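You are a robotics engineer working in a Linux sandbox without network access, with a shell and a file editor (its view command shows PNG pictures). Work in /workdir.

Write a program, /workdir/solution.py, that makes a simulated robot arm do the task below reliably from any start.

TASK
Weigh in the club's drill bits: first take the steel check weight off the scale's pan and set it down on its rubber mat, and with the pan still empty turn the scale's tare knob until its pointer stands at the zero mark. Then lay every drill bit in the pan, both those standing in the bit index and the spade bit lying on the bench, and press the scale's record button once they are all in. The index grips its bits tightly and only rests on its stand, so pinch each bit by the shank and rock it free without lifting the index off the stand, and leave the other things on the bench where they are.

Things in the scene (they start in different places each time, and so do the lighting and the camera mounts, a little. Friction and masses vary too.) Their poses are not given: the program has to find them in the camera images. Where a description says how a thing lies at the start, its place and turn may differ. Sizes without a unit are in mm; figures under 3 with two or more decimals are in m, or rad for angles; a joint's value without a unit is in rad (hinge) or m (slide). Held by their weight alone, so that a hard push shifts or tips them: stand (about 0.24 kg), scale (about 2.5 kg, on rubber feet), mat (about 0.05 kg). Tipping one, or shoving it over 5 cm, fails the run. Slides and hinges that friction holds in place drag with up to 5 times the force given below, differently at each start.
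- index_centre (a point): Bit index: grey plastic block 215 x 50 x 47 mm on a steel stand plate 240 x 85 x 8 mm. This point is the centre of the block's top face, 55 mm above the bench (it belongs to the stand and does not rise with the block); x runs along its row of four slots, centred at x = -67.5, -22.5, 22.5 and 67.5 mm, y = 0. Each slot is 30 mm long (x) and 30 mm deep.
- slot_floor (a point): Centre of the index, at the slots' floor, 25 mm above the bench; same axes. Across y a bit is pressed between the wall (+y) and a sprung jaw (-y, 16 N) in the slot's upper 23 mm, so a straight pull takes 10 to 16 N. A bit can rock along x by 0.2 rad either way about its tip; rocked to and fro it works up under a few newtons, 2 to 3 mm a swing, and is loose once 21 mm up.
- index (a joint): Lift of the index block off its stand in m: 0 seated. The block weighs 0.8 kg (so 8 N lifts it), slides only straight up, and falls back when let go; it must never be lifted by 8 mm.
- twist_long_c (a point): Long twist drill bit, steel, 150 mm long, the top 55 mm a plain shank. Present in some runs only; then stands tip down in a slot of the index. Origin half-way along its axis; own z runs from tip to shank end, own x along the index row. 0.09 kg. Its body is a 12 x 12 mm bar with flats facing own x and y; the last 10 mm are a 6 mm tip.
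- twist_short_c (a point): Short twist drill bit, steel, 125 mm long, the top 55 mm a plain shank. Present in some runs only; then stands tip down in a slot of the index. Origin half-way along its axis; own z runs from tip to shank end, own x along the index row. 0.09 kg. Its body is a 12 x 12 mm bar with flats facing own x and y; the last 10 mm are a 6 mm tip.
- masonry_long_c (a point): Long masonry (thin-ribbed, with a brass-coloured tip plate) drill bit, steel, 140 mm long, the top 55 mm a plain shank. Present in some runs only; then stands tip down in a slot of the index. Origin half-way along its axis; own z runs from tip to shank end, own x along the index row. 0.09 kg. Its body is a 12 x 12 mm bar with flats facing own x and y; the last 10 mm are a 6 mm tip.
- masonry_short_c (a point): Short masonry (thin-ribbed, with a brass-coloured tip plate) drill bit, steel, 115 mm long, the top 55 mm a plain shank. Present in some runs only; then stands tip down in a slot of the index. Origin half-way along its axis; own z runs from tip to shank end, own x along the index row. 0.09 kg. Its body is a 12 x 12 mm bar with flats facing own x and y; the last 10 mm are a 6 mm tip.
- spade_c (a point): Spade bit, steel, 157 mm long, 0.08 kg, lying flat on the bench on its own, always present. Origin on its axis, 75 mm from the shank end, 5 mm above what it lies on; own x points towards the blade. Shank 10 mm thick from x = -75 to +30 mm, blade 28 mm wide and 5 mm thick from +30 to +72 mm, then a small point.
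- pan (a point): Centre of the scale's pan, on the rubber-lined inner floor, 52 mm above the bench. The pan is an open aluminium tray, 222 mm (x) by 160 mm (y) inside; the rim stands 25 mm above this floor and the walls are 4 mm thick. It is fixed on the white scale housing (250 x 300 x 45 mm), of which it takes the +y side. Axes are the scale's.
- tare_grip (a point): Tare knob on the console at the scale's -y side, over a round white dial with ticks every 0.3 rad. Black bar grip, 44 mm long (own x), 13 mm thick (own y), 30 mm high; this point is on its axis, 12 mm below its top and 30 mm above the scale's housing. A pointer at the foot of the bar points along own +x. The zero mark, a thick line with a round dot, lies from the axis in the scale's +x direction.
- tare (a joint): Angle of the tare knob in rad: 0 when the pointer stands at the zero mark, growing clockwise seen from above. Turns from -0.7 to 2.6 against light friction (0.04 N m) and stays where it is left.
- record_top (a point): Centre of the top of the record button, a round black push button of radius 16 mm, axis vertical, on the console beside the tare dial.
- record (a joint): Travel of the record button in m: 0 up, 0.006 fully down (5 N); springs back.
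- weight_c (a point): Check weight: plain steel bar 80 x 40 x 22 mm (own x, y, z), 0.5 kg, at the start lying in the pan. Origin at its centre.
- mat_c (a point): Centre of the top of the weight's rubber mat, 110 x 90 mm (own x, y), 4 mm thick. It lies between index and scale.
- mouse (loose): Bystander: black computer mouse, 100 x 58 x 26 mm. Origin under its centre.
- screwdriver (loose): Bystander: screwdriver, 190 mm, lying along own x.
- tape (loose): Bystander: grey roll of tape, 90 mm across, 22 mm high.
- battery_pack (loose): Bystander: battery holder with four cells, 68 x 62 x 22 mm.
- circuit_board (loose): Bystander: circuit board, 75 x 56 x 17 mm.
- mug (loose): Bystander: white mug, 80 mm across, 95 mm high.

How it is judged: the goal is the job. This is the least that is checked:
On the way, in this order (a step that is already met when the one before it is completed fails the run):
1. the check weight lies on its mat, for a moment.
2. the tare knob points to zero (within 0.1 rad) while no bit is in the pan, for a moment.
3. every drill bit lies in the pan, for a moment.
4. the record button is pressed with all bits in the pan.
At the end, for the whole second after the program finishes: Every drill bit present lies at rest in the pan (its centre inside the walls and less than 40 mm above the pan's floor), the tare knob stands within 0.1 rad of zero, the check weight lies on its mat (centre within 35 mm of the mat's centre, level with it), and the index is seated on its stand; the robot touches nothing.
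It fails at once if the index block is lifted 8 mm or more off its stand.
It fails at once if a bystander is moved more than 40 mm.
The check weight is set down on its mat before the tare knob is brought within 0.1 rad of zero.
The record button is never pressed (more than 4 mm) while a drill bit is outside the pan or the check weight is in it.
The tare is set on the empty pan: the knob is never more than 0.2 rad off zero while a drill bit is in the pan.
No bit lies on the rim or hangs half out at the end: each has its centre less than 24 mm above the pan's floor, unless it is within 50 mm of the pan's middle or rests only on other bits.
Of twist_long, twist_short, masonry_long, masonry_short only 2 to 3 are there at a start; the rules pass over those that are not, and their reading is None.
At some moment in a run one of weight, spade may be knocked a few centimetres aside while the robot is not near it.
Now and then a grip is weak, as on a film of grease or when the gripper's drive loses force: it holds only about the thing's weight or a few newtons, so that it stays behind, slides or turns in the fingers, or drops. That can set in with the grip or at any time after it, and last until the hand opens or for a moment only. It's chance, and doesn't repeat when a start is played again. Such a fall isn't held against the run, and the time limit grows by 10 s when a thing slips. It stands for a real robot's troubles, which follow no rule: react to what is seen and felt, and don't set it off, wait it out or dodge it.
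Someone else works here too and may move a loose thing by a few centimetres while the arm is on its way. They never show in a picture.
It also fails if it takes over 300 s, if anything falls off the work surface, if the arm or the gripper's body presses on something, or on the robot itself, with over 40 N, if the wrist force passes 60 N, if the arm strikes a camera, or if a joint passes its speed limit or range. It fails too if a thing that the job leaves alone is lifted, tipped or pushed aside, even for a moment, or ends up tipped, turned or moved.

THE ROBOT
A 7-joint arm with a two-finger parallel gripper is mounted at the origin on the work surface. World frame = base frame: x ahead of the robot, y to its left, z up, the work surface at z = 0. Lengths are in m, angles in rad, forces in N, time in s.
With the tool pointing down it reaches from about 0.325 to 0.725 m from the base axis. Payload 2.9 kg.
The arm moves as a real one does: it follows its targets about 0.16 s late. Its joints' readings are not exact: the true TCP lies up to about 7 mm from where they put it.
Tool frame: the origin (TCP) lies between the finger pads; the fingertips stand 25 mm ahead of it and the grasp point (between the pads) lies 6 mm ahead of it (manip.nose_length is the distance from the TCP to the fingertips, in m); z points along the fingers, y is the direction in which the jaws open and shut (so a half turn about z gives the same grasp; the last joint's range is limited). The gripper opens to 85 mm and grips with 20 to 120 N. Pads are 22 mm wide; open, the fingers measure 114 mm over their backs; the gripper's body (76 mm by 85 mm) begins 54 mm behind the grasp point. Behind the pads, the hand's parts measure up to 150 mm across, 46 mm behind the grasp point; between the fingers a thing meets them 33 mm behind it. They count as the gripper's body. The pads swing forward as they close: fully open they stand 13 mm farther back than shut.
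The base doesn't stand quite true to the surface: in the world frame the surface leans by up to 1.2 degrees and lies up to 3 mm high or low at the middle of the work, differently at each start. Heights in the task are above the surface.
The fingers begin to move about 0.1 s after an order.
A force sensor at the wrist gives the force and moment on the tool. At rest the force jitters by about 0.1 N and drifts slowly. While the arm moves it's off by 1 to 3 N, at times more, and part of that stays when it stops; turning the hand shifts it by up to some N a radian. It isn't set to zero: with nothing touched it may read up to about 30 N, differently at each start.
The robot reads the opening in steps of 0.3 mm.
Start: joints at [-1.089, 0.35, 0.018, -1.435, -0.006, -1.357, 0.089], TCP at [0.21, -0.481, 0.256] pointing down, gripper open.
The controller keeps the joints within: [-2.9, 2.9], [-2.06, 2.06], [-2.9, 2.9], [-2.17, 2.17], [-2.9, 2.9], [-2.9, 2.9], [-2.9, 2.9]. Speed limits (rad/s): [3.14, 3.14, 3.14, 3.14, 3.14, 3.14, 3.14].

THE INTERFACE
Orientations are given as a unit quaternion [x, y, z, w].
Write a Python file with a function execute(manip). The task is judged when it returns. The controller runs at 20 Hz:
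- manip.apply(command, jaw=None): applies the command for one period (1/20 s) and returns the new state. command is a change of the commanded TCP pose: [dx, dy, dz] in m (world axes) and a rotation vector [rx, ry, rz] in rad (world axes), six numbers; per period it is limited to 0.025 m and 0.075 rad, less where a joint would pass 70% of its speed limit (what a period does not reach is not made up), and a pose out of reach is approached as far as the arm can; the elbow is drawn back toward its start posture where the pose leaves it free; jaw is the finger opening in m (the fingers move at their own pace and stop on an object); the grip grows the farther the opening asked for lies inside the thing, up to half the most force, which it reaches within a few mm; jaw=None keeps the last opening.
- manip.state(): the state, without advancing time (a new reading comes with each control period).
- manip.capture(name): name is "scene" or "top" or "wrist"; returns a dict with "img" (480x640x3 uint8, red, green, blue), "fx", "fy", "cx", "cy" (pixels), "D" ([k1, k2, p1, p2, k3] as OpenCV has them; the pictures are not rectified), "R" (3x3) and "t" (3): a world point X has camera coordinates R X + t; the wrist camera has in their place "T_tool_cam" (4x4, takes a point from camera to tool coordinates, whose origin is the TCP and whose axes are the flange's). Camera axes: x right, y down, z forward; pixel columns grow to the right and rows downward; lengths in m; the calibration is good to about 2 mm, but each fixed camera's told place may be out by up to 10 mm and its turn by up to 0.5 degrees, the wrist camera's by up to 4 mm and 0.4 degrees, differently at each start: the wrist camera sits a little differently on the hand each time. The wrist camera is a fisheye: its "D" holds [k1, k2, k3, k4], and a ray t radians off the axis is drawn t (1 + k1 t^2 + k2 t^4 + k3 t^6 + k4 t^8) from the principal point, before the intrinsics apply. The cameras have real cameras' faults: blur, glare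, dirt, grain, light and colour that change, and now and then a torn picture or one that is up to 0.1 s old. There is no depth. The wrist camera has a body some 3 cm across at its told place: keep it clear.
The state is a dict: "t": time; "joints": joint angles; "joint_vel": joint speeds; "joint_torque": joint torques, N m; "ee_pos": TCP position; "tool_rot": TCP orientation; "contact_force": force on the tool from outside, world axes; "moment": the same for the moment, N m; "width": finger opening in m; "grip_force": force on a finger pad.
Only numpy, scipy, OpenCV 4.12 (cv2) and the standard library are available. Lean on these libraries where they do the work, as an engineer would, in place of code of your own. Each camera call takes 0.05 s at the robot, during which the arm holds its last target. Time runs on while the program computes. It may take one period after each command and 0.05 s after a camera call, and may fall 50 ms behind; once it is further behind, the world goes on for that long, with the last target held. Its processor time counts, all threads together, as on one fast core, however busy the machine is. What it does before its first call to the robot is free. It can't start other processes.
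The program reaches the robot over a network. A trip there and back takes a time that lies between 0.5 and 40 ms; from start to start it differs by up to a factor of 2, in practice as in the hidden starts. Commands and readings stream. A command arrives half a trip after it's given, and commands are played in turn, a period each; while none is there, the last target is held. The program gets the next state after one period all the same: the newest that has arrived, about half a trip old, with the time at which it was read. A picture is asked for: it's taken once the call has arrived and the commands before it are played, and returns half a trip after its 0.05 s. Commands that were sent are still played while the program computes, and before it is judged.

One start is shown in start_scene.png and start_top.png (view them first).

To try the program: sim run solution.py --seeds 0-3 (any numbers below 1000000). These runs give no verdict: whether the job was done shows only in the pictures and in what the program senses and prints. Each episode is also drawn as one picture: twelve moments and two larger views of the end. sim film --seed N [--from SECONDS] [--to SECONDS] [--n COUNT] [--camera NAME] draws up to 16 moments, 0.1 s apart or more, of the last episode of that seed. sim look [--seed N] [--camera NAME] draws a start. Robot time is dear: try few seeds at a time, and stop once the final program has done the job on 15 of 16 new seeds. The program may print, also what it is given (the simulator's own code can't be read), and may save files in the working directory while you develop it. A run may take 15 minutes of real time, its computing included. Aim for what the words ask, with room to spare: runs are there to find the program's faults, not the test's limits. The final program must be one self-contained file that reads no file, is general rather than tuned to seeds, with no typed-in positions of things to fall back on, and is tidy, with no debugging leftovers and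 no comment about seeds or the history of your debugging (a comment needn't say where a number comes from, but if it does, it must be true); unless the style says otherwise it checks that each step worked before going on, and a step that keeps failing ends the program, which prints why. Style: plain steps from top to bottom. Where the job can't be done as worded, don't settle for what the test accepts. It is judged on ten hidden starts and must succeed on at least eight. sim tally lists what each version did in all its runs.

View /workdir/start_scene.png

View /workdir/start_top.png

```bash
cd /workdir; ls -la; sim --help; nproc; python3 -c "import cv2,scipy,numpy,sys;print(cv2.__version__,scipy.__version__,numpy.__version__,sys.version)"
```

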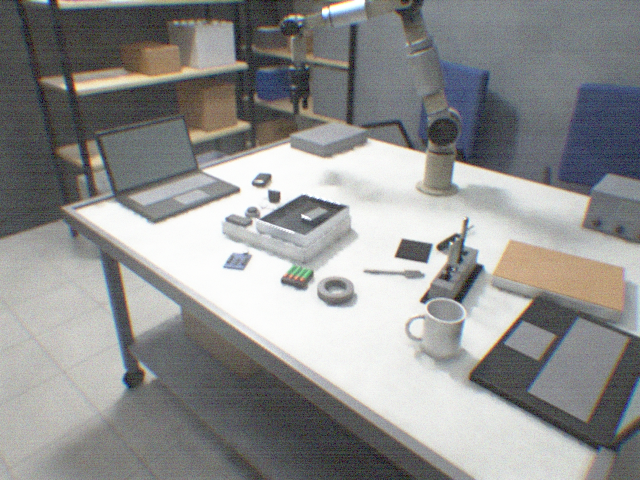

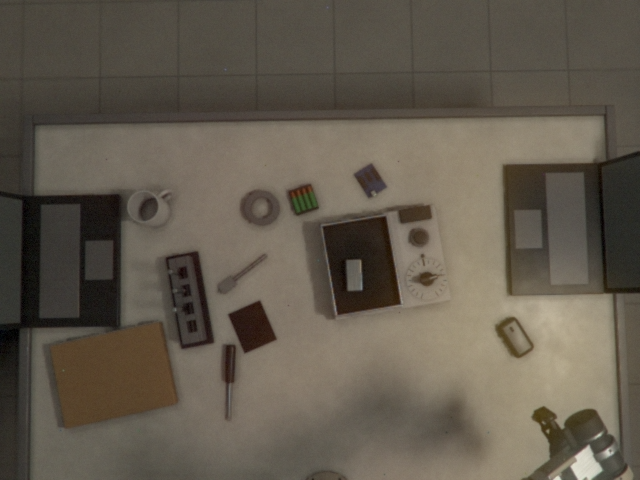

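```text
total 964
drwxr-xr-x  3 agent agent   4096 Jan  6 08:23 .
drwxr-xr-x 23 root  root    4096 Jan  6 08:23 ..
drwxr-xr-x  2 agent agent   4096 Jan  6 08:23 pics
-rw-r--r--  1 agent agent 602668 Jan  1  1970 start_scene.png
-rw-r--r--  1 agent agent 366288 Jan  1  1970 start_top.png
usage: sim [-h] {run,look,film,tally} ...

positional arguments:
  {run,look,film,tally}

options:
  -h, --help            show this help message and exit
4
4.12.0 1.16.1 2.3.5 3.13.15 (main, Aug  5 2026, 12:25:43) [GCC 15.3.0]
```

```bash
cd /workdir; for c in run look film tally; do sim $c --help; done; ls pics; sim look --seed 1 --camera top; sim look --seed 2; sim tally
```

```text
usage: sim run [-h] [--seeds SEEDS] [--film] program

positional arguments:
  program

options:
  -h, --help     show this help message and exit
  --seeds SEEDS
  --film
usage: sim look [-h] [--seed SEED] [--camera CAMERA]

options:
  -h, --help       show this help message and exit
  --seed SEED
  --camera CAMERA
usage: sim film [-h] [--seed SEED] [--from START] [--to STOP] [--n N]
                [--camera CAMERA]

options:
  -h, --help       show this help message and exit
  --seed SEED
  --from START
  --to STOP
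  --n N
  --camera CAMERA
usage: sim tally [-h] [program]

positional arguments:
  program

options:
  -h, --help  show this help message and exit
picture: /workdir/pics/look_1.png
picture: /workdir/pics/look_2.png
no runs yet
```

View /workdir/pics/look_1.png

View /workdir/pics/look_2.png

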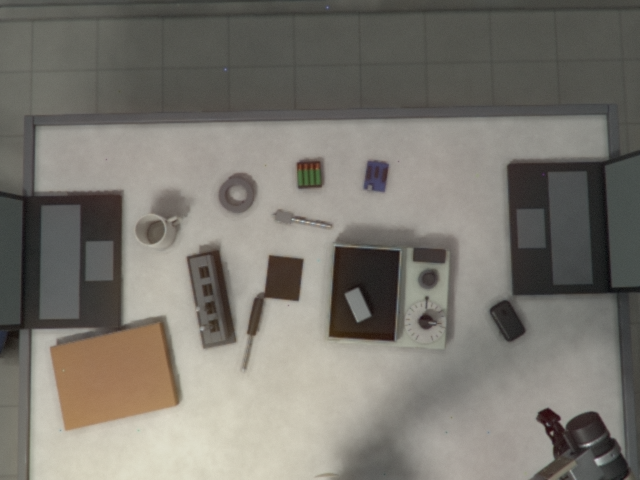

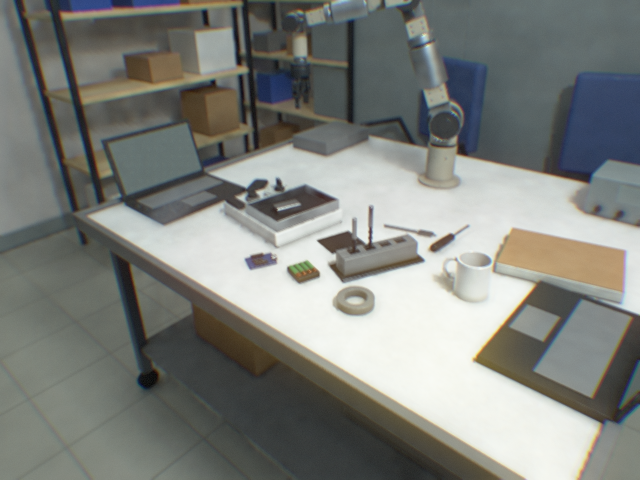

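```bash
cd /workdir; for s in $(seq 2 17); do sim look --seed $s --camera top >/dev/null; cp pics/look_$s.png pics/top_$s.png; done
python3 -c "
import cv2,numpy as np
ims=[cv2.imread(f'pics/top_{s}.png')[110:450,90:570] for s in range(2,18)]
cv2.imwrite('m.png',np.vstack([np.hstack(ims[i*4:i*4+4]) for i in range(4)]))"
mkdir -p d
cat > probe.py <<'E'
import numpy as np, pickle, time
def execute(manip):
    s=manip.state(); print(s); print(manip.nose_length, [a for a in dir(manip) if not a.startswith('_')])
    out={}
    for n in ('top','scene','wrist'):
        c=manip.capture(n); out[n]=c; print(n,{k:v for k,v in c.items() if k!='img'})
    import cv2
    cv2.imwrite('d/w0.png',out['wrist']['img'][...,::-1])
E
sim run probe.py --seeds 0
```

View /workdir/m.png

```text
seed 0: ran (1.48 s)
  peaks (forces smoothed over 0.04 s; joint_speed as a share of its limit): {'wrist_N': 0.99, 'joint_speed': 0.0}
  printed:
    {'t': 0.0, 'joints': array([-1.08493737e+00,  3.54882157e-01,  2.23934888e-02, -1.44145755e+00,
           -1.09550651e-03, -1.35622464e+00,  9.06080354e-02]), 'joint_vel': array([-0.00181373, -0.00260002, -0.00198149,  0.00122088,  0.00011023,
            0.00296557,  0.00021736]), 'joint_torque': array([-1.59943088e-01, -2.32326602e+01, -1.20775023e+00,  1.22713828e+01,
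           -1.11595463e+00, -3.32692436e-02,  3.85437296e-03]), 'ee_pos': array([ 0.2139712 , -0.47722918,  0.25058127]), 'tool_rot': array([ 0.83802027, -0.54560162, -0.00324286, -0.00551245]), 'contact_force': array([ 2.3505207 ,  4.36345838, -7.2989533 ]), 'moment': array([ 0.13068793, -0.01401217,  0.03182567]), 'grip_force': 0.0, 'width': 0.08526}
    0.025 ['MotionError', 'apply', 'capture', 'nose_length', 'state']
    top {'fx': 603.4666666666667, 'fy': 603.4666666666667, 'cx': 337.5, 'cy': 254.5666666666667, 'D': array([-0.0103,  0.    ,  0.    ,  0.    ,  0.    ]), 'R': array([[-0.01020231, -0.99989754, -0.01004148],
           [-0.99775514,  0.0108441 , -0.06608388],
           [ 0.06618599,  0.00934473, -0.99776354]]), 't': array([-0.03401365,  0.62363434,  1.49073217])}
    scene {'fx': 489.59, 'fy': 489.59, 'cx': 316.41, 'cy': 217.19, 'D': array([0., 0., 0., 0., 0.]), 'R': array([[-0.66828257,  0.7436287 ,  0.02036594],
           [ 0.33068487,  0.32147979, -0.88729829],
           [-0.66636771, -0.58623127, -0.4607461 ]]), 't': array([ 0.41742218, -0.11746196,  1.7884764 ])}
    wrist {'fx': 213.0, 'fy': 213.1, 'cx': 319.5, 'cy': 239.5, 'D': array([-0.0129, -0.0052,  0.    ,  0.    ]), 'T_tool_cam': array([[ 6.14909090e-04, -9.58224405e-01, -2.86016803e-01,
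             7.31699762e-02],
           [ 9.99999651e-01,  7.50788571e-04, -3.65415790e-04,
            -2.45406268e-03],
           [ 5.64888475e-04, -2.86016479e-01,  9.58224533e-01,
            -1.18384019e-01],
           [ 0.00000000e+00,  0.00000000e+00,  0.00000000e+00,
             1.00000000e+00]])}
1 run
```

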